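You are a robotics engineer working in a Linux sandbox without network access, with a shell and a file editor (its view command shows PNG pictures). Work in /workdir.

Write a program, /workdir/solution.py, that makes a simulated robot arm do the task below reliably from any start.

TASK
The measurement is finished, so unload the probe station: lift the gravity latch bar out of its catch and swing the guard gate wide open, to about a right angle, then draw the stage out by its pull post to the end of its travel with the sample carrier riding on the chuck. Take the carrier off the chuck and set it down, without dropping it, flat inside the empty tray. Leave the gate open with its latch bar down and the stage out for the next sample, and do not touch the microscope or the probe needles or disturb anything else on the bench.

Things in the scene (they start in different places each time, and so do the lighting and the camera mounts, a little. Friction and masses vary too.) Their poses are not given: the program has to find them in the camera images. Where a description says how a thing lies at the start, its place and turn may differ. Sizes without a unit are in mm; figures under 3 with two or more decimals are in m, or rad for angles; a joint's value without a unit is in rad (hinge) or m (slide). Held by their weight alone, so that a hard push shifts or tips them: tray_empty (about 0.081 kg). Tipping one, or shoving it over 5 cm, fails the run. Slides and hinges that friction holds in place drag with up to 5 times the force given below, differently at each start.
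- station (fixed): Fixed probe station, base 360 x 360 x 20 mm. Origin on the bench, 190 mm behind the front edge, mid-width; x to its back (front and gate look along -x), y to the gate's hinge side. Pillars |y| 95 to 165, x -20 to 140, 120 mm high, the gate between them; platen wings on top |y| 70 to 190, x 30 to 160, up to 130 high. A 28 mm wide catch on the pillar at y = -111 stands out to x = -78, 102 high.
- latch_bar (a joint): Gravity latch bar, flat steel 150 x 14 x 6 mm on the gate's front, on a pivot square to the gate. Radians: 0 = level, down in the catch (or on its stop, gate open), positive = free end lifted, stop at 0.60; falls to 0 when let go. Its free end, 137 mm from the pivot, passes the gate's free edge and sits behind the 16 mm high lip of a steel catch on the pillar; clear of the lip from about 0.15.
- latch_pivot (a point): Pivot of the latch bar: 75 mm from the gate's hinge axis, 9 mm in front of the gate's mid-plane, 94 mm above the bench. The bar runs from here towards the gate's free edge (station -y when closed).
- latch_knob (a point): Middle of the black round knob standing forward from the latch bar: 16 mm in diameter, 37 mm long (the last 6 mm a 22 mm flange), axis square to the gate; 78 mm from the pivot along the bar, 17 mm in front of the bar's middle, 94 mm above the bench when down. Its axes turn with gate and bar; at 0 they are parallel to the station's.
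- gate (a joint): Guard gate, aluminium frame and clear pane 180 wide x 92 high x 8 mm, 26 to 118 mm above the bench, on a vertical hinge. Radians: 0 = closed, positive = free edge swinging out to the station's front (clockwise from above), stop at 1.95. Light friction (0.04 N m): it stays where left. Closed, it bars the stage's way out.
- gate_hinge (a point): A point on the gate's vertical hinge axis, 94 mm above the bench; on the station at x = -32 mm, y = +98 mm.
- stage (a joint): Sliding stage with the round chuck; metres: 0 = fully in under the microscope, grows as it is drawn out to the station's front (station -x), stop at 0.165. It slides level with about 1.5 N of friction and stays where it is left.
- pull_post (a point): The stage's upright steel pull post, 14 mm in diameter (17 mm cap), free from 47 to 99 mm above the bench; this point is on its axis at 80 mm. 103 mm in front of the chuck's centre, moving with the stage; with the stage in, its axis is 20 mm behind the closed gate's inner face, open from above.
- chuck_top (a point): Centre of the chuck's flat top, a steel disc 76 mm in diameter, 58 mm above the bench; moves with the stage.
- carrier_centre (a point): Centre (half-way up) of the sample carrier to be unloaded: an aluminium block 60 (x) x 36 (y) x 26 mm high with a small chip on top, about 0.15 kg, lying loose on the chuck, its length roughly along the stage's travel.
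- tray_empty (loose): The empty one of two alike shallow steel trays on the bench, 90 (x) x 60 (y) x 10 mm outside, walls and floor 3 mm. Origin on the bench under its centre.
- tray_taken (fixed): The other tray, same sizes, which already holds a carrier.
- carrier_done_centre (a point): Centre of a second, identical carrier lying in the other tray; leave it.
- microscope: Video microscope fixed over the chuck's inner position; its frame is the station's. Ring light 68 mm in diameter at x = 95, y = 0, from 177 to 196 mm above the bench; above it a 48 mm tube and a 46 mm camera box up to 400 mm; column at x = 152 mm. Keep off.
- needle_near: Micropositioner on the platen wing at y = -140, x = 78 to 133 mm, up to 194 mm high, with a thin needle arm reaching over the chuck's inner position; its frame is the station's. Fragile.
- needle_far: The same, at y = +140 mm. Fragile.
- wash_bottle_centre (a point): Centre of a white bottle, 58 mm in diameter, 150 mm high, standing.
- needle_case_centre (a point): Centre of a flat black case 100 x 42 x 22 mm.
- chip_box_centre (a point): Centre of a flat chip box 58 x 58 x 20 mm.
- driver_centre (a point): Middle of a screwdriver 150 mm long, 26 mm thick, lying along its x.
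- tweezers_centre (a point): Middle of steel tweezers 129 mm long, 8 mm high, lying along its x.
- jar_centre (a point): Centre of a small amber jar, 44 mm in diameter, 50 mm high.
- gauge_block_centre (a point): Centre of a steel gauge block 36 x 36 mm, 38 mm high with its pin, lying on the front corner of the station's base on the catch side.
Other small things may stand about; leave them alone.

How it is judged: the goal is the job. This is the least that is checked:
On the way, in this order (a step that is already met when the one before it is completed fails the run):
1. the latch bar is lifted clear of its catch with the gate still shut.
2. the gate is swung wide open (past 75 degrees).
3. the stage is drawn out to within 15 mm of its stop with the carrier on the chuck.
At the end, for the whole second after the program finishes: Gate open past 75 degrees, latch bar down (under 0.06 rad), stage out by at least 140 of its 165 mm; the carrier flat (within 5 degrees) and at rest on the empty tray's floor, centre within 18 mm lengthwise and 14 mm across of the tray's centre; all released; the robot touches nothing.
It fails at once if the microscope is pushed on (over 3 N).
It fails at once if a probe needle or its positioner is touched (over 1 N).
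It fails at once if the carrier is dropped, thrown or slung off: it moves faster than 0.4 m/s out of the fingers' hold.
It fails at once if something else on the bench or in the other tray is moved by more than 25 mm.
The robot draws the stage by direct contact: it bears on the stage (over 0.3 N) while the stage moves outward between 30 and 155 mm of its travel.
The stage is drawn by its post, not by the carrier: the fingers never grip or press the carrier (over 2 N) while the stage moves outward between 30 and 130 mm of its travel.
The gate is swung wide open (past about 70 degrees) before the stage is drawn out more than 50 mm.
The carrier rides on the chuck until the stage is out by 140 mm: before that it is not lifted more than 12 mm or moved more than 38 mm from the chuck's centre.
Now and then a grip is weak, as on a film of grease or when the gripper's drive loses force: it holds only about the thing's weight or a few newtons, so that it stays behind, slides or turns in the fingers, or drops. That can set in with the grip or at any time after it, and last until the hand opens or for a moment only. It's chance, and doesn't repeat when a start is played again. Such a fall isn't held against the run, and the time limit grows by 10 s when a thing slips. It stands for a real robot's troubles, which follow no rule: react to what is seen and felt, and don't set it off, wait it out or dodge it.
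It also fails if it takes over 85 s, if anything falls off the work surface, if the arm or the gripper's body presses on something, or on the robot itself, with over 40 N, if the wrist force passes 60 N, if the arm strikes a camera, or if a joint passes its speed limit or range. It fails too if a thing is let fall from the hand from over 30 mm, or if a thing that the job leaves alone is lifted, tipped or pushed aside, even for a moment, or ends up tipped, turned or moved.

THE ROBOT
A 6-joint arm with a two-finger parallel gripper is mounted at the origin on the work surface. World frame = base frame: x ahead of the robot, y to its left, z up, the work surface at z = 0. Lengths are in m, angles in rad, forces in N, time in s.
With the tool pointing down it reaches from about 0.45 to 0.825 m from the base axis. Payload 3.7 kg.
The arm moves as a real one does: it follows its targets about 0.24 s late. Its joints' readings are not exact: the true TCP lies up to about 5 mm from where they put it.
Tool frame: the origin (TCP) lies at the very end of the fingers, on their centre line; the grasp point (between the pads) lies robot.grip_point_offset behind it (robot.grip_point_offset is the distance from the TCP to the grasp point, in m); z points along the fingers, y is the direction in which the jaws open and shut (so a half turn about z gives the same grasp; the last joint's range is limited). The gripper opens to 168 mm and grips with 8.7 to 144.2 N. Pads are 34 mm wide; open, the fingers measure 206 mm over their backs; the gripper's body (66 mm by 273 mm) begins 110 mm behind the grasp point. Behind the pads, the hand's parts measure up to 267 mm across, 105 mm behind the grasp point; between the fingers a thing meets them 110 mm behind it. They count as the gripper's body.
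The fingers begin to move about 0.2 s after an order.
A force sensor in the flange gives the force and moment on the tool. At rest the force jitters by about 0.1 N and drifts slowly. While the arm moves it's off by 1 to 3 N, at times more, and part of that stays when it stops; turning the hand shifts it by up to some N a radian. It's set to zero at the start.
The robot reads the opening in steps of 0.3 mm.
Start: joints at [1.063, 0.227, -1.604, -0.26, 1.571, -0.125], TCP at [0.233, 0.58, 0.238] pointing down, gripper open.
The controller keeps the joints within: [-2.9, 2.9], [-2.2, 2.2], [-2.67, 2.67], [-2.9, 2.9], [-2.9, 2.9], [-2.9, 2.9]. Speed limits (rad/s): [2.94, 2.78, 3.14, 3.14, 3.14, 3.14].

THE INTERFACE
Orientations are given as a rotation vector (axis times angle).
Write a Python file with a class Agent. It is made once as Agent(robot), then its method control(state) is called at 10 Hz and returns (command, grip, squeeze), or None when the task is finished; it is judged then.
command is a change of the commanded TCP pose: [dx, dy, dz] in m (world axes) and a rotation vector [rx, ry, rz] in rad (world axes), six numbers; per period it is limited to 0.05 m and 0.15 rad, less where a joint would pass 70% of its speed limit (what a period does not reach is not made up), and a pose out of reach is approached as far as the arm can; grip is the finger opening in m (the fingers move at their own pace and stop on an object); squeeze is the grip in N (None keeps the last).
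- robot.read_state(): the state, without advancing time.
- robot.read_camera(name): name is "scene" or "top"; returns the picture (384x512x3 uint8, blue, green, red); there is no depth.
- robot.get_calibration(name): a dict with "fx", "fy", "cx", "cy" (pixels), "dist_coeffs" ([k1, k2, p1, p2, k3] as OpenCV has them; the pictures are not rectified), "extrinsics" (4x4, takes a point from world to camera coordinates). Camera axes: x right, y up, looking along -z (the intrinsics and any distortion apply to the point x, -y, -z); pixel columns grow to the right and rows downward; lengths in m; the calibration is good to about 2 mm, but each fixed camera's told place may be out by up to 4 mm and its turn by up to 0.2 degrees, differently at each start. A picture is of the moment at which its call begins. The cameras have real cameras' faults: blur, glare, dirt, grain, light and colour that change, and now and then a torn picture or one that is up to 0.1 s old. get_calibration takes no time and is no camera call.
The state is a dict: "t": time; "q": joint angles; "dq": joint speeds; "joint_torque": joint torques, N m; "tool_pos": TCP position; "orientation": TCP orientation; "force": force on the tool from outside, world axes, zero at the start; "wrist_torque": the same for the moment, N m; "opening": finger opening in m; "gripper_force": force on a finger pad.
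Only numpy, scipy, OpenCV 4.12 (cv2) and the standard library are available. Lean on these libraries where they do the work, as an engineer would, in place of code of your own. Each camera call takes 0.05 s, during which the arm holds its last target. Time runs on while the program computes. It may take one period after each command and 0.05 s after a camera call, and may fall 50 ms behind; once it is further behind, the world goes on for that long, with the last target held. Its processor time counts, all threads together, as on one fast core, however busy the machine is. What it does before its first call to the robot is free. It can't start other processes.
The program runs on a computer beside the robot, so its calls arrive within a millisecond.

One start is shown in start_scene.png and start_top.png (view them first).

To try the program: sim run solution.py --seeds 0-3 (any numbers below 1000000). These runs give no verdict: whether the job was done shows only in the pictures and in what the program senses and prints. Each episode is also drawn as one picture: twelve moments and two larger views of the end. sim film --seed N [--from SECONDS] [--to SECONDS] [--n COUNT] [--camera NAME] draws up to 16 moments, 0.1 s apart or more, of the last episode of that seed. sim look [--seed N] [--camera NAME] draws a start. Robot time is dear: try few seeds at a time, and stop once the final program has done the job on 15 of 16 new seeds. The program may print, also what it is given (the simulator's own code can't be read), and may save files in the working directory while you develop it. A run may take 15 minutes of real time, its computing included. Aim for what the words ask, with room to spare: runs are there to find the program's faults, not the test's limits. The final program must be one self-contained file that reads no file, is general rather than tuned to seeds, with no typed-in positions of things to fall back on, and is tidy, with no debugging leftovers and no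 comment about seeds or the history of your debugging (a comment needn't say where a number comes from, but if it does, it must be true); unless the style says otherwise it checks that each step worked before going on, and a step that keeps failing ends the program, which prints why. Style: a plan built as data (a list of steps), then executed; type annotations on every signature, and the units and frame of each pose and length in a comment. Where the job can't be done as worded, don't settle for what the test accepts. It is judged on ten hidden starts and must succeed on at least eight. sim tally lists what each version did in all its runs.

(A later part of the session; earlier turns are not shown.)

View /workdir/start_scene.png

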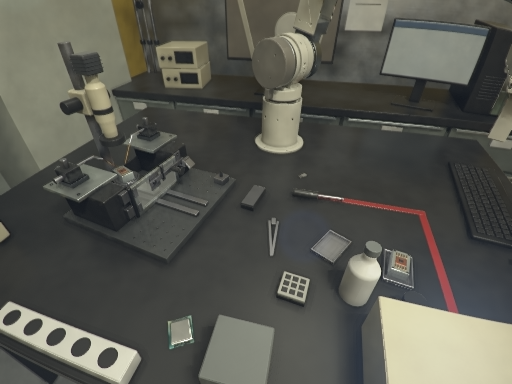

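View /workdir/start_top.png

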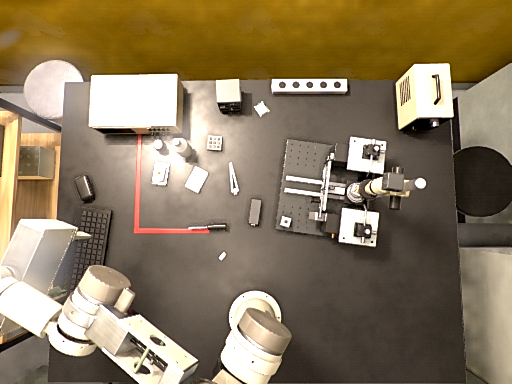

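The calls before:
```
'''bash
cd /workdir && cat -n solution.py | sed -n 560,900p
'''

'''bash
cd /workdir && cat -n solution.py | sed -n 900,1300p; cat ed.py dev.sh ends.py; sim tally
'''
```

```text
   560	        self.grip, self.squeeze = 0.0, squeeze
   561	        self.rest_force = self.force if give_way else None
   562	        yield from self.wait(0.3)
   563	        for _ in range(20):
   564	            before = self.state["opening"]
   565	            yield from self.tick()
   566	            if abs(self.state["opening"] - before) < 2e-4:
   567	                break
   568	        if abs(self.state["opening"] - width) > 0.004:
   569	            raise StepFailed(f"the fingers stopped at {1e3 * self.state['opening']:.0f} mm, "
   570	                             f"not {1e3 * width:.0f} mm")
   571	        self.held_width = width
   572	
   573	    def open_to(self, opening: float) -> Motion:
   574	        """Let go, and wait until the fingers stand at the opening (m)."""
   575	        self.grip, self.held_width = opening, None
   576	        self.target, self.give, self.rest_force = self.target + self.give * self.jaw_axis, 0.0, None
   577	        for _ in range(20):
   578	            if abs(self.state["opening"] - opening) < 0.0015:
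   579	                return
   580	            yield
   581	        raise StepFailed("the fingers do not open")
   582	
   583	
   584	# ======================================================================== the job
   585	
   586	@dataclass(frozen=True)
   587	class Sighting:
   588	    """The carrier as seen: how sure (-1..1), its frame (world), the height it stands at (m)."""
   589	    score: float
   590	    frame: Frame
   591	    ground: float
   592	
   593	
   594	class Job:
   595	    """What is known about the bench, and the steps that work on it. Frames kept here are in
   596	    the world as the arm's readings have it, unless they are said to be a camera's."""
   597	
   598	    def __init__(self, robot: Any, arm: Arm) -> None:
   599	        self.robot, self.arm = robot, arm
   600	        self.home = arm.position  # m, world; the bench is in view from here
   601	        self.first_view: dict[str, View] = {}  # of each camera
   602	        self.seen_station: dict[str, Frame] = {}  # as each camera has it
   603	        self.station = Frame(0, 0, 0)  # set by survey
   604	        self.tray_camera, self.seen_tray = "top", Frame(0, 0, 0)  # set by survey; as that camera has it
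   605	        self.bottle = np.zeros(3)  # m, world; set by survey
   606	        self.bench_z = 0.0  # m, what the arm reads with its TCP on the bench
   607	        self.gate_angle = 0.0  # rad
   608	        self.stage_out, self.stage_doubt = 0.0, 0.003  # m, and how far that may be off
   609	        self.carrier = Sighting(-1.0, Frame(0, 0, 0), 0.0)  # set by find_carrier
   610	        self.grip_turn = 0.0  # rad, heading less the carrier's yaw: 0 grips its width
   611	        self.aim_error = np.zeros(3)  # m, world, by which an earlier placing missed
   612	
   613	    # ---- helpers ----
   614	
   615	    def look(self, camera: str) -> View:
   616	        return View([self.robot.read_camera(camera) for _ in range(5)], self.robot.get_calibration(camera))
   617	
   618	    def at(self, frame: Frame, x: float, y: float, z: float) -> Array:
   619	        """The TCP target (m, world) for a point (m) in a frame."""
   620	        return frame.to_world([x, y, z + self.bench_z])
   621	
   622	    def for_arm(self, camera: str, frame: Frame) -> Frame:
   623	        """A frame as a camera has it, corrected by that camera's error at the knob, where the
   624	        station was touched, and by the arm's outward bias from there to the frame."""
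   625	        here, knob = np.array([frame.x, frame.y, 0]), self.knob_target(0.0, 0.0) * [1, 1, 0]
   626	        outward = here / np.linalg.norm(here)
   627	        if camera == "scene" and on_open_bench(here, self.station):
   628	            # An oblique view's error at the station says little about its error elsewhere.
   629	            return frame.shifted(SCENE_REACH_BIAS * outward - self.aim_error)
   630	        seen = self.seen_station[camera]
   631	        error = np.array([self.station.x - seen.x, self.station.y - seen.y, 0])
   632	        return frame.shifted(error + TOP_REACH_BIAS * (outward - knob / np.linalg.norm(knob)) - self.aim_error)
   633	
   634	    @property
   635	    def tray(self) -> Frame:
   636	        """The empty tray's frame (world)."""
   637	        return self.for_arm(self.tray_camera, self.seen_tray)
   638	
   639	    def correct_station(self, contact: Array, expected: Array, direction: Array) -> None:
   640	        """Shift the station along a unit direction by the gap between where a touch was felt
   641	        and where it was expected (m, world)."""
   642	        error = (contact - expected) @ direction
   643	        if abs(error) > TOUCH_STANDOFF:
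   644	            raise StepFailed(f"the touch came {1e3 * error:.0f} mm from where it was expected")
   645	        self.station = self.station.shifted(error * direction)
   646	        self.bench_z += error * direction[2]
   647	
   648	    def knob_target(self, gate_angle: float, latch_angle: float, gap: float = 0.004) -> Array:
   649	        """The TCP target (m, world) that holds the knob at the gate's and the bar's angles (rad),
   650	        with a gap (m) between the pads' edges and the bar."""
   651	        return self.at(gate_frame(self.station, gate_angle), BAR_FRONT - PAD_HALF_WIDTH - gap,
   652	                       PIVOT_Y - KNOB_ARM * np.cos(latch_angle),
   653	                       KNOB_HEIGHT + KNOB_ARM * np.sin(latch_angle) - KNOB_GRIP_DEPTH)
   654	
   655	    def above(self, position: Array, height: float) -> Array:
   656	        """The TCP target (m, world) at a height (m) above the bench, over the position."""
   657	        return np.array([position[0], position[1], height + self.bench_z])
   658	
   659	    def rise(self, height: float) -> Motion:
   660	        """Go straight up to a height (m) above the bench, if lower than that."""
   661	        if self.arm.target[2] < height + self.bench_z - 0.001:
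   662	            yield from self.arm.move(self.above(self.arm.target, height))
   663	
   664	    def travel(self, position: Array, heading: float) -> Motion:
   665	        """Go to a position (m, world) and heading (rad) by way of the station's front, where
   666	        the wide hand can turn without coming near the microscope."""
   667	        here, there = self.station.to_local([self.arm.target, position])
   668	        turning_x = -0.130  # m, station frame
   669	        if abs(heading - self.arm.heading) > 0.05:
   670	            if here[0] > turning_x:
   671	                yield from self.arm.move(self.station.to_world([turning_x, here[1], here[2]]))
   672	            if there[0] > turning_x:
   673	                yield from self.arm.move(self.station.to_world([turning_x, there[1], there[2]]), heading)
   674	        yield from self.arm.move(position, heading)
   675	
   676	    def stand_aside(self) -> Motion:
   677	        """Take the arm out of the cameras' view of the station's front."""
   678	        front = self.station.to_world([-0.070, 0, 0])
   679	        bearing = np.arctan2(front[1], front[0]) + 0.6
   680	        yield from self.rise(HOVER_HEIGHT + 0.04)
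   681	        yield from self.arm.move(np.array([0.55 * np.cos(bearing), 0.55 * np.sin(bearing), TRAVEL_HEIGHT]))
   682	        yield from self.arm.wait(0.3)
   683	
   684	    def go_home(self) -> Motion:
   685	        """Take the arm out of the cameras' view of the whole bench."""
   686	        yield from self.rise(TRAVEL_HEIGHT)
   687	        yield from self.travel(self.home, self.arm.nearest_heading(self.arm.heading, self.home))
   688	        yield from self.arm.wait(0.2)
   689	
   690	    def clearance(self, place: Frame, heading: float) -> float:
   691	        """The room (m) between the hand's body, low over the place at a heading (rad), and the
   692	        things that are tall enough to meet it."""
   693	        tall = [(self.bottle, BOTTLE_RADIUS)]
   694	        tall += [(self.station.to_world([x, y, 0]), r + KEEP_OFF_MARGIN) for x, y, r in KEEP_OFF]
   695	        hand = Frame(place.x, place.y, heading)
   696	        return min(np.linalg.norm(np.maximum(np.abs(hand.to_local(p)[:2]) - BODY_HALF_SIZE, 0)) - radius
   697	                   for p, radius in tall)
   698	
   699	    def ground_under(self, camera: str, chip: Frame) -> float:
   700	        """The height (m) of what the carrier under a chip from find_chips stands on."""
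   701	        def seen_in(frame: Frame, ground: float) -> Array:
   702	            place = self.first_view[camera].at_height(chip, CHIP_HEIGHT, ground + CHIP_HEIGHT)
   703	            return frame.to_local([place.x, place.y, 0])[:2]
   704	
   705	        station = self.seen_station[camera]
   706	        if np.linalg.norm(seen_in(station, CHUCK_TOP) - [CHUCK_OUT_X, 0]) < CHUCK_RADIUS:
   707	            return CHUCK_TOP
   708	        if np.all(np.abs(seen_in(station, BASE_TOP) - [BASE_CENTRE_X, 0]) < BASE_HALF_SIZE):
   709	            return BASE_TOP
   710	        return TRAY_FLOOR if np.all(np.abs(seen_in(self.seen_tray, TRAY_FLOOR)) < TRAY_INSIDE) else 0.0
   711	
   712	    def sightings(self, camera: str, view: View, area: Area, count: int) -> list[Sighting]:
   713	        """The carrier as it would lie under each of the few clearest new chips in an area."""
   714	        found = []
   715	        for chip in find_chips(view, self.first_view[camera], area, count):
   716	            ground = self.ground_under(camera, chip)
   717	            score, frame = fit_carrier(view, chip, ground)
   718	            found.append(Sighting(score, self.for_arm(camera, frame), ground))
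   719	        return found
   720	
   721	    def locate_carrier(self, area_in: Callable[[View], Area], count: int, lone_score: float) -> None:
   722	        """Look for the carrier with both cameras, under the few clearest new chips in an area.
   723	        What only one camera shows must reach lone_score. The top camera gives the truer place,
   724	        but glare can hide the carrier's edges, and so its yaw, from it."""
   725	        views = {camera: self.look(camera) for camera in ("top", "scene")}
   726	        top, scene = (self.sightings(camera, view, area_in(view), count) for camera, view in views.items())
   727	        agreed = []
   728	        for a, b in product(top, scene):
   729	            clearer = a if a.score > b.score else b
   730	            if np.hypot(a.frame.x - b.frame.x, a.frame.y - b.frame.y) < 0.025 and clearer.score > 0.4:
   731	                agreed.append(Sighting(clearer.score, replace(a.frame, yaw=clearer.frame.yaw), a.ground))
   732	        candidates = agreed or [s for s in top + scene if s.score > lone_score]
   733	        if not candidates:
   734	            raise StepFailed("the carrier is not to be seen lying chip up")
   735	        self.carrier = max(candidates, key=lambda sighting: sighting.score)
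   736	
   737	    def low_way_is_clear(self, start: Array, end: Array) -> bool:
   738	        """Whether the carrier can go straight from start to end (m, world) at CARRY_HEIGHT:
   739	        in front of the station, within reach, and wide of the bottle and of the open gate."""
   740	        way = np.linspace(start, end, 50) * [1, 1, 0]
   741	        bar_end = gate_frame(self.station, self.gate_angle).to_world([BAR_FRONT, PIVOT_Y - BAR_REACH, 0])
   742	        room = min(np.linalg.norm(way - self.bottle, axis=1).min() - BOTTLE_RADIUS,
   743	                   np.linalg.norm(way - bar_end, axis=1).min())
   744	        return bool(room > LOAD_RADIUS + 0.015 and np.linalg.norm(way, axis=1).min() > LOW_REACH
   745	                    and self.station.to_local(way)[:, 0].max() < EXIT_X + 0.005)
   746	
   747	    def carrier_target(self, place: Frame, ground: float) -> Array:
   748	        """The TCP target (m, world) that holds a carrier standing at a place and height (m)."""
   749	        return self.at(place, 0.0, 0.0, ground + CARRIER_GRIP_HEIGHT)
   750	
   751	    def take_hold(self, grip_turn: float, nearby: bool = False) -> Motion:
   752	        """Grip the carrier where it lies, with the hand at grip_turn (rad) to its length.
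   753	        nearby: the hand is over it already and may turn where it is."""
   754	        arm = self.arm
   755	        width = CARRIER_WIDTH if grip_turn == 0 else CARRIER_LENGTH
   756	        target = self.carrier_target(self.carrier.frame, self.carrier.ground)
   757	        heading = arm.nearest_heading(self.carrier.frame.yaw + grip_turn, target)
   758	        arm.grip = width + 0.022
   759	        if nearby:
   760	            yield from arm.move(self.above(target, arm.target[2] - self.bench_z), heading)
   761	        else:
   762	            yield from self.rise(HOVER_HEIGHT)
   763	            yield from self.travel(self.above(target, arm.target[2] - self.bench_z), heading)
   764	        yield from arm.open_to(arm.grip)
   765	        if self.carrier.ground == CHUCK_TOP:
   766	            yield from arm.move(target, speed=0.1)
   767	        else:  # other things may lie under the fingers
   768	            yield from arm.move(target + [0, 0, 0.018], speed=0.15)
   769	            yield from arm.settle()
   770	            yield from arm.creep(DOWN, 0.018, 0.006, back_off=0.002)
   771	        yield from arm.settle()
   772	        yield from arm.close_on(width, 15.0)
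   773	
   774	    def put_down(self, target: Array, doubt: float) -> Motion:
   775	        """Lower the held carrier until it stands, at a TCP target (m, world) whose height may be
   776	        off by doubt (m), and let go."""
   777	        yield from self.arm.move(target - doubt * DOWN, speed=0.03)
   778	        yield from self.arm.wait(0.3)
   779	        yield from self.arm.touch(DOWN, doubt + 0.014, 0.004, back_off=0.0003)
   780	        yield from self.arm.open_to(self.arm.held_width + 0.010)
   781	
   782	    # ---- steps ----
   783	
   784	    def survey(self) -> Motion:
   785	        """Find the station, the empty tray and the bottle."""
   786	        top, scene = self.look("top"), self.look("scene")
   787	        a = find_station(top)
   788	        b = find_nearby(scene, STATION, a)
   789	        if abs(a.yaw - b.yaw) > 0.03:  # a poor fit in the oblique view
   790	            b = a
   791	        self.seen_station = {"top": a, "scene": b}
   792	        self.station = Frame((a.x + b.x) / 2, (a.y + b.y) / 2, 0.7 * a.yaw + 0.3 * b.yaw)
   793	        self.first_view = {"top": top, "scene": scene}
   794	        self.tray_camera, self.seen_tray = find_empty_tray(self.first_view, self.station)
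   795	        self.bottle = find_bottle([top, scene], self.station, self.seen_tray)
   796	        yield
   797	
   798	    def feel_gate_top(self) -> Motion:
   799	        """Touch the top of the gate with the shut fingers: gives the true height."""
   800	        arm = self.arm
   801	        expected = self.at(self.station, HINGE[0], -0.040, GATE_TOP)
   802	        arm.grip = 0.0
   803	        yield from self.travel(self.above(expected, TRAVEL_HEIGHT),
   804	                               arm.nearest_heading(self.station.yaw, expected, -GATE_OPEN))
   805	        yield from arm.move(expected - 0.009 * DOWN)
   806	        yield from arm.settle()
   807	        contact = yield from arm.touch(DOWN, 0.020, 0.0035, back_off=0.006)
   808	        self.correct_station(contact, expected, DOWN)
   809	
   810	    def feel_knob_side(self) -> Motion:
   811	        """Touch the side of the knob's flange: gives the station's true y."""
   812	        arm, towards = self.arm, self.station.turn([0, -1, 0])
   813	        y = HINGE[1] + PIVOT_Y - KNOB_ARM + KNOB_WIDTH / 2 + SHUT_HALF_THICKNESS
   814	        expected = self.at(self.station, -0.075, y, KNOB_HEIGHT - 0.010)
   815	        start = expected - TOUCH_STANDOFF * towards
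   816	        yield from self.rise(GATE_TOP + 0.006)
   817	        yield from arm.move(self.above(start, GATE_TOP + 0.008))
   818	        yield from arm.move(start)
   819	        yield from arm.settle()
   820	        contact = yield from arm.touch(towards, 2 * TOUCH_STANDOFF, 0.009, back_off=0.004)
   821	        self.correct_station(contact, expected, towards)
   822	
   823	    def feel_latch_bar(self) -> Motion:
   824	        """With the fingers astride the knob, touch the latch bar: gives the station's true x."""
   825	        arm, towards = self.arm, self.station.turn([1, 0, 0])
   826	        expected = self.knob_target(0.0, 0.0, gap=0.0)
   827	        start = expected - TOUCH_STANDOFF * towards
   828	        yield from self.rise(GATE_TOP)
   829	        arm.grip = KNOB_WIDTH + 0.012
   830	        yield from arm.move(self.above(start, GATE_TOP))
   831	        yield from arm.open_to(arm.grip)
   832	        yield from arm.move(start)
   833	        yield from arm.settle()
   834	        contact = yield from arm.touch(towards, 2 * TOUCH_STANDOFF, 0.008, back_off=0.004)
   835	        self.correct_station(contact, expected, towards)
   836	
   837	    def grip_knob(self) -> Motion:
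   838	        """Grip lightly, so that the knob can turn in the pads as the bar rises."""
   839	        yield from self.arm.move(self.knob_target(self.gate_angle, 0.0))
   840	        yield from self.arm.settle()
   841	        yield from self.arm.close_on(KNOB_WIDTH, 10.0, give_way=True)
   842	
   843	    def lift_latch(self) -> Motion:
   844	        """Carry the knob up round the bar's pivot; it worked if the knob is still held."""
   845	        for progress in eased(1.2):
   846	            self.arm.target = self.knob_target(self.gate_angle, progress * self.latch_angle(self.gate_angle))
   847	            yield from self.arm.tick()
   848	        yield from self.arm.wait(0.4)
   849	
   850	    @staticmethod
   851	    def latch_angle(gate_angle: float) -> float:
   852	        """How high (rad) to hold the bar: up until the gate (rad) is past the catch, then
   853	        all but down on its stop."""
   854	        return LATCH_LIFT + (0.03 - LATCH_LIFT) * ease((gate_angle - 0.4) / 0.8)
   855	
   856	    def swing_gate(self) -> Motion:
   857	        """Carry the knob round the hinge; it worked if the knob is still held at the end."""
   858	        arm, start = self.arm, self.gate_angle
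   859	        start_heading, rest = arm.heading, arm.force
   860	        for progress in eased(1.2 + 1.8 * abs(GATE_OPEN - start)) + [1.0] * 4:
   861	            angle = start + progress * (GATE_OPEN - start)
   862	            arm.target = self.knob_target(angle, self.latch_angle(angle))
   863	            arm.heading = start_heading - (angle - start)
   864	            yield from arm.tick()
   865	            if np.linalg.norm(arm.force - rest) > BUMP_FORCE:
   866	                arm.target = arm.position
   867	                raise StepFailed("the gate resists")
   868	        self.gate_angle = GATE_OPEN
   869	
   870	    def release_knob(self) -> Motion:
   871	        """Let the bar settle on its stop, and rise clear of the gate."""
   872	        yield from self.arm.open_to(KNOB_WIDTH + 0.014)
   873	        yield from self.rise(HOVER_HEIGHT)
   874	
   875	    def grip_post(self) -> Motion:
   876	        """Grip the post from above, with the hand's narrow side to the microscope."""
   877	        arm = self.arm
   878	        post = self.at(self.station, POST_X - self.stage_out, 0.0, POST_GRIP_HEIGHT)
   879	        arm.grip = POST_WIDTH + 0.020
   880	        yield from self.travel(self.above(post, HOVER_HEIGHT), arm.nearest_heading(self.station.yaw, post))
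   881	        yield from arm.move(post, speed=0.08)
   882	        yield from arm.settle()
   883	        yield from arm.close_on(POST_WIDTH, 16.0, give_way=True)
   884	
   885	    def draw_stage(self) -> Motion:
   886	        """Pull the post to just short of the stop, then on until the stop is felt."""
   887	        arm, outward = self.arm, self.station.turn([-1, 0, 0])
   888	        free_run = max(STAGE_TRAVEL - self.stage_out - self.stage_doubt, 0.0)
   889	        yield from arm.move(arm.target + free_run * outward, speed=0.06)
   890	        yield from arm.wait(0.3)
   891	        contact = yield from arm.touch(outward, self.stage_doubt + 0.025, 0.0035, back_off=0.0005)
   892	        if POST_X - self.station.to_local(contact)[0] < STAGE_TRAVEL - 0.006:
   893	            raise StepFailed("the stage stopped short of its end")
   894	        self.stage_out = STAGE_TRAVEL
   895	
   896	    def release_post(self) -> Motion:
   897	        """Let go, and clear the view for the inspections."""
   898	        yield from self.arm.open_to(POST_WIDTH + 0.014)
   899	        yield from self.stand_aside()
   900
```

```text
   900	
   901	    def inspect_gate(self) -> Motion:
   902	        """See that the gate is wide open."""
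   903	        angle = find_gate_angle(self.look("top"), self.seen_station["top"])
   904	        if angle < np.radians(80):
   905	            raise StepFailed(f"the gate stands at only {np.degrees(angle):.0f} degrees")
   906	        yield
   907	
   908	    def inspect_stage(self) -> Motion:
   909	        """See that the stage is at the end of its travel."""
   910	        out = find_stage_travel(self.look("top"), self.seen_station["top"])
   911	        if out < STAGE_TRAVEL - 0.008:
   912	            raise StepFailed(f"the stage is out by only {1e3 * out:.0f} mm")
   913	        yield
   914	
   915	    def find_carrier(self) -> Motion:
   916	        """Find the carrier on the chuck."""
   917	        x, y, _ = self.station.to_world([CHUCK_OUT_X, 0, 0])
   918	        self.locate_carrier(lambda view: around(view.at_height(Frame(x, y, 0), CHUCK_TOP + CHIP_HEIGHT, CHIP_HEIGHT)),
   919	                            count=1, lone_score=0.4)
   920	        if self.carrier.ground != CHUCK_TOP:
   921	            raise StepFailed("the carrier is not on the chuck")
   922	        yield
   923	
   924	    def grip_carrier(self) -> Motion:
   925	        """Grip the carrier across its width, or along its length if the hand would otherwise
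   926	        meet something tall. If no grip has room both here and at the tray, turn the carrier first."""
   927	        tray, carrier = self.tray, self.carrier.frame
   928	        room = {turn: self.clearance(tray, tray.yaw + turn) for turn in (0.0, np.pi / 2)}
   929	        enough = min(max(room.values()), 0.005)
   930	        if enough < -0.010:  # the clearance counts the bottle's slim neck as full width
   931	            raise StepFailed("the bottle leaves no room for the hand at the tray")
   932	        fit_tray = [turn for turn in room if room[turn] >= enough]
   933	        fit_both = [turn for turn in fit_tray if self.clearance(carrier, carrier.yaw + turn) >= min(enough, 0.0)]
   934	        self.grip_turn = (fit_both or fit_tray)[0]
   935	        if not fit_both:
   936	            yield from self.turn_carrier()
   937	        yield from self.take_hold(self.grip_turn, nearby=not fit_both)
   938	
   939	    def turn_carrier(self) -> Motion:
   940	        """With the other grip, turn the carrier where it lies until the wanted grip has room."""
   941	        arm, carrier, other = self.arm, self.carrier.frame, np.pi / 2 - self.grip_turn
   942	        turns = [t for t in sorted(np.radians(np.arange(-90, 91, 5)), key=abs)
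   943	                 if self.clearance(carrier, carrier.yaw + t + self.grip_turn) > 0
   944	                 and all(self.clearance(carrier, carrier.yaw + other + part) > 0 for part in np.linspace(0, t, 7))]
   945	        if not turns:
   946	            raise StepFailed("there is no room for the hand at the carrier")
   947	        yield from self.take_hold(other)
   948	        target = arm.target
   949	        yield from arm.move(target - 0.006 * DOWN)
   950	        yield from arm.move(arm.target, arm.heading + turns[0])
   951	        yield from self.put_down(target, doubt=0.002)
   952	        self.carrier = replace(self.carrier, frame=replace(carrier, yaw=carrier.yaw + turns[0]))
   953	        yield from self.rise(self.carrier.ground + CARRIER_HEIGHT + 0.015)
   954	        # Turn back the way it came, which is known to have room.
   955	        yield from arm.move(arm.target, arm.heading - np.sign(turns[0]) * np.pi / 2)
   956	
   957	    def carry_to_tray(self) -> Motion:
   958	        """Carry low where the way is clear, since a carrier that falls from high up tumbles;
   959	        otherwise over everything."""
   960	        arm, on_chuck = self.arm, self.carrier.ground == CHUCK_TOP
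   961	        target = self.carrier_target(self.tray, TRAY_FLOOR)
   962	        heading = arm.nearest_heading(self.tray.yaw + self.grip_turn, target)
   963	        start = self.station.to_world([EXIT_X, 0, 0]) if on_chuck else arm.target
   964	        if self.low_way_is_clear(start, target):
   965	            if on_chuck:
   966	                yield from self.rise(EXIT_HEIGHT)
   967	                yield from arm.move(self.above(start, EXIT_HEIGHT), speed=0.16)
   968	            yield from arm.move(self.above(start, CARRY_HEIGHT))
   969	            yield from arm.move(self.above(target, CARRY_HEIGHT), heading, speed=0.14)
   970	        else:
   971	            yield from self.rise(TRAVEL_HEIGHT)
   972	            yield from self.travel(self.above(target, TRAVEL_HEIGHT), heading)
   973	        yield from arm.move(target - 0.022 * DOWN, speed=0.15)
   974	
   975	    def set_carrier_down(self) -> Motion:
   976	        """Lower the carrier until the tray's floor is felt, and let go."""
   977	        yield from self.put_down(self.carrier_target(self.tray, TRAY_FLOOR), doubt=0.006)
   978	
   979	    def inspect_tray(self) -> Motion:
   980	        """See that the carrier lies within the tray's walls."""
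   981	        yield from self.go_home()
   982	        view = self.look(self.tray_camera)
   983	        self.seen_tray = refine(view, TRAY, self.seen_tray)
   984	        seen = self.sightings(self.tray_camera, view, around(self.seen_tray), 1)
   985	        if not seen or seen[0].score < 0.1:
   986	            raise StepFailed("the carrier is not to be seen at the tray")
   987	        miss = self.tray.to_local([seen[0].frame.x, seen[0].frame.y, 0])  # m, tray frame
   988	        print(f"The carrier is off the tray's centre by {1e3 * miss[0]:.1f} mm along, {1e3 * miss[1]:.1f} mm across.")
   989	        if np.any(np.abs(miss[:2]) > TRAY_INSIDE - [CARRIER_LENGTH / 2, CARRIER_WIDTH / 2] - 0.001):
   990	            if np.linalg.norm(miss) < 0.016:  # near enough to be an error of aim
   991	                self.aim_error += self.tray.turn(miss)
   992	            raise StepFailed("the carrier is not within the tray's walls")
   993	
   994	    # ---- recoveries ----
   995	
   996	    def pause(self) -> Motion:
   997	        yield from self.arm.wait(0.5)
   998	
   999	    def withdraw(self) -> Motion:
  1000	        """Rise clear of the gate."""
  1001	        yield from self.arm.wait(0.4)
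  1002	        yield from self.rise(HOVER_HEIGHT)
  1003	
  1004	    def return_to_knob(self) -> Motion:
  1005	        """Let go, see how far the gate is open, and put the fingers astride the knob again."""
  1006	        arm = self.arm
  1007	        yield from arm.open_to(KNOB_WIDTH + 0.012)
  1008	        yield from self.stand_aside()
  1009	        angle = find_gate_angle(self.look("top"), self.seen_station["top"])
  1010	        self.gate_angle = angle if angle > 0.03 else 0.0
  1011	        start = self.knob_target(self.gate_angle, 0.0, gap=0.009)
  1012	        heading = arm.nearest_heading(self.station.yaw - self.gate_angle, start, self.gate_angle - GATE_OPEN)
  1013	        yield from self.travel(self.above(start, TRAVEL_HEIGHT), heading)
  1014	        yield from arm.move(start, speed=0.08)
  1015	
  1016	    def find_post_again(self) -> Motion:
  1017	        """Let go, and see how far the stage is out."""
  1018	        yield from self.arm.open_to(POST_WIDTH + 0.020)
  1019	        yield from self.stand_aside()
  1020	        out = find_stage_travel(self.look("top"), self.seen_station["top"])
  1021	        self.stage_out, self.stage_doubt = float(np.clip(out, 0.0, STAGE_TRAVEL)), 0.006
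  1022	
  1023	    def find_carrier_again(self) -> Motion:
  1024	        """Put the carrier down if it is still held; then look for it all over the bench."""
  1025	        arm = self.arm
  1026	        yield from arm.wait(0.3)
  1027	        if arm.held_width is not None:
  1028	            yield from arm.touch(DOWN, 0.030, 0.006, back_off=0.0003)
  1029	        yield from arm.open_to(arm.state["opening"] + 0.010)
  1030	        yield from self.go_home()
  1031	        self.locate_carrier(lambda view: WORK_AREA, count=3, lone_score=0.8)
  1032	
  1033	
  1034	@dataclass(frozen=True)
  1035	class Step:
  1036	    """An action, and what to do if it fails: a recovery, then the action to go on from."""
  1037	    action: Callable[[Job], Motion]
  1038	    recovery: Callable[[Job], Motion]
  1039	    resume_at: Callable[[Job], Motion]
  1040	
  1041	
  1042	PLAN = [
  1043	    Step(Job.survey, Job.pause, Job.survey),
  1044	    Step(Job.feel_gate_top, Job.withdraw, Job.feel_gate_top),
  1045	    Step(Job.feel_knob_side, Job.withdraw, Job.feel_knob_side),
  1046	    Step(Job.feel_latch_bar, Job.withdraw, Job.feel_latch_bar),
  1047	    Step(Job.grip_knob, Job.return_to_knob, Job.grip_knob),
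  1048	    Step(Job.lift_latch, Job.return_to_knob, Job.grip_knob),
  1049	    Step(Job.swing_gate, Job.return_to_knob, Job.grip_knob),
  1050	    Step(Job.release_knob, Job.pause, Job.release_knob),
  1051	    Step(Job.grip_post, Job.find_post_again, Job.grip_post),
  1052	    Step(Job.draw_stage, Job.find_post_again, Job.grip_post),
  1053	    Step(Job.release_post, Job.pause, Job.release_post),
  1054	    Step(Job.inspect_gate, Job.return_to_knob, Job.grip_knob),
  1055	    Step(Job.inspect_stage, Job.find_post_again, Job.grip_post),
  1056	    Step(Job.find_carrier, Job.go_home, Job.find_carrier),
  1057	    Step(Job.grip_carrier, Job.find_carrier_again, Job.grip_carrier),
  1058	    Step(Job.carry_to_tray, Job.find_carrier_again, Job.grip_carrier),
  1059	    Step(Job.set_carrier_down, Job.find_carrier_again, Job.grip_carrier),
  1060	    Step(Job.inspect_tray, Job.find_carrier_again, Job.grip_carrier),
  1061	]
  1062	
  1063	
  1064	def execute(plan: list[Step], job: Job) -> Motion:
  1065	    """Run the plan; give up, saying why, when a step keeps failing or cannot be recovered from."""
  1066	    actions = [step.action for step in plan]
  1067	    failures = [0] * len(plan)
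  1068	    index = 0
  1069	    while index < len(plan):
  1070	        step = plan[index]
  1071	        try:
  1072	            yield from step.action(job)
  1073	            index += 1
  1074	        except StepFailed as why:
  1075	            failures[index] += 1
  1076	            print(f"{job.arm.state['t']:.1f} s: {step.action.__name__} failed: {why}")
  1077	            if failures[index] >= ATTEMPTS:
  1078	                print(f"Giving up: {step.action.__name__} failed {ATTEMPTS} times.")
  1079	                return
  1080	            try:
  1081	                yield from step.recovery(job)
  1082	            except StepFailed as worse:
  1083	                print(f"Giving up: {step.recovery.__name__} failed: {worse}")
  1084	                return
  1085	            index = actions.index(step.resume_at)
  1086	    print("Done: gate open, stage out, carrier in the tray.")
  1087	
  1088	
  1089	class Agent:
  1090	    """Advances the plan by one period at each call."""
  1091	
  1092	    def __init__(self, robot: Any) -> None:
  1093	        self.arm = Arm(robot.read_state())
  1094	        self.job = Job(robot, self.arm)
  1095	        self.run = execute(PLAN, self.job)
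  1096	
  1097	    def control(self, state: dict[str, Any]) -> Optional[tuple[Array, float, float]]:
  1098	        self.arm.state = state
  1099	        try:
  1100	            next(self.run)
  1101	        except StopIteration:
  1102	            return None
  1103	        return self.arm.command()
s=open('/workdir/solution.py').read()
def R(a,b):
    global s
    assert s.count(a)>=1,a
    s=s.replace(a,b)
def between(a,b,new):
    global s
    i=s.index(a); j=s.index(b,i); s=s[:i]+new+s[j:]
def save(): open('/workdir/solution.py','w').write(s)
#!/bin/bash
cd /workdir; cat solution.py ${EXTRA:-/dev/null} devtail.py > dev.py
for s in "$@"; do rm -f data/run_*.pkl; sim run dev.py --seeds $s | grep -v '^1 run'; mv data/run_*.pkl data/r$s.pkl; done
import cv2,sys,glob,os,numpy as np
o=[]
for s in sys.argv[1:]:
    a=cv2.imread(max(glob.glob(f'pics/film_*_{s}.png'),key=os.path.getmtime))[675:]
    r=np.hstack([cv2.resize(a[70:290,110:480],None,fx=1.3,fy=1.3,interpolation=cv2.INTER_CUBIC),cv2.resize(a[140:360,680:1130],None,fx=1.3,fy=1.3,interpolation=cv2.INTER_CUBIC)]); cv2.putText(r,s,(3,18),0,.6,(0,255,0),2); o.append(r)
cv2.imwrite('/tmp/a.png',np.vstack(o))
versions 1-4: 28 runs
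version 5, dev.py: 5 runs, on seeds 1-4,7; peak wrist force 19 N, highest fall 0 mm, largest shift of a thing to be left alone 1 mm
version 6, dev.py: 1 runs, on seeds 6; peak wrist force 31 N, highest fall 0 mm, largest shift of a thing to be left alone 0 mm
version 7, dev.py: 4 runs, on seeds 114,142,153,155; peak wrist force 31 N, highest fall 0 mm, largest shift of a thing to be left alone 0 mm
version 8, dev.py: 1 runs, on seeds 5; peak wrist force 30 N, highest fall 0 mm, largest shift of a thing to be left alone 0 mm
version 9, dev.py: 1 runs, on seeds 6; peak wrist force 63 N, highest fall 52 mm, largest shift of a thing to be left alone 2 mm
version 10, dev.py: 1 runs, on seeds 5; peak wrist force 18 N, highest fall 0 mm, largest shift of a thing to be left alone 0 mm
version 11, dev.py: 1 runs, on seeds 6; peak wrist force 17 N, highest fall 143 mm, largest shift of a thing to be left alone 0 mm
version 12, dev.py: 1 runs, on seeds 2; peak wrist force 17 N, highest fall 139 mm, largest shift of a thing to be left alone 86 mm
version 13, dev.py: 1 runs, on seeds 4; peak wrist force 14 N, highest fall 0 mm, largest shift of a thing to be left alone 0 mm
version 14, dev.py: 1 runs, on seeds 2; peak wrist force 17 N, highest fall 34 mm, largest shift of a thing to be left alone 19 mm
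version 15, dev.py: 1 runs, on seeds 4; peak wrist force 14 N, highest fall 1 mm, largest shift of a thing to be left alone 0 mm
version 16, solution.py: 10 runs, on seeds 2000-2009; peak wrist force 23 N, highest fall 0 mm, largest shift of a thing to be left alone 0 mm
The program as it stands hasn't run.
```

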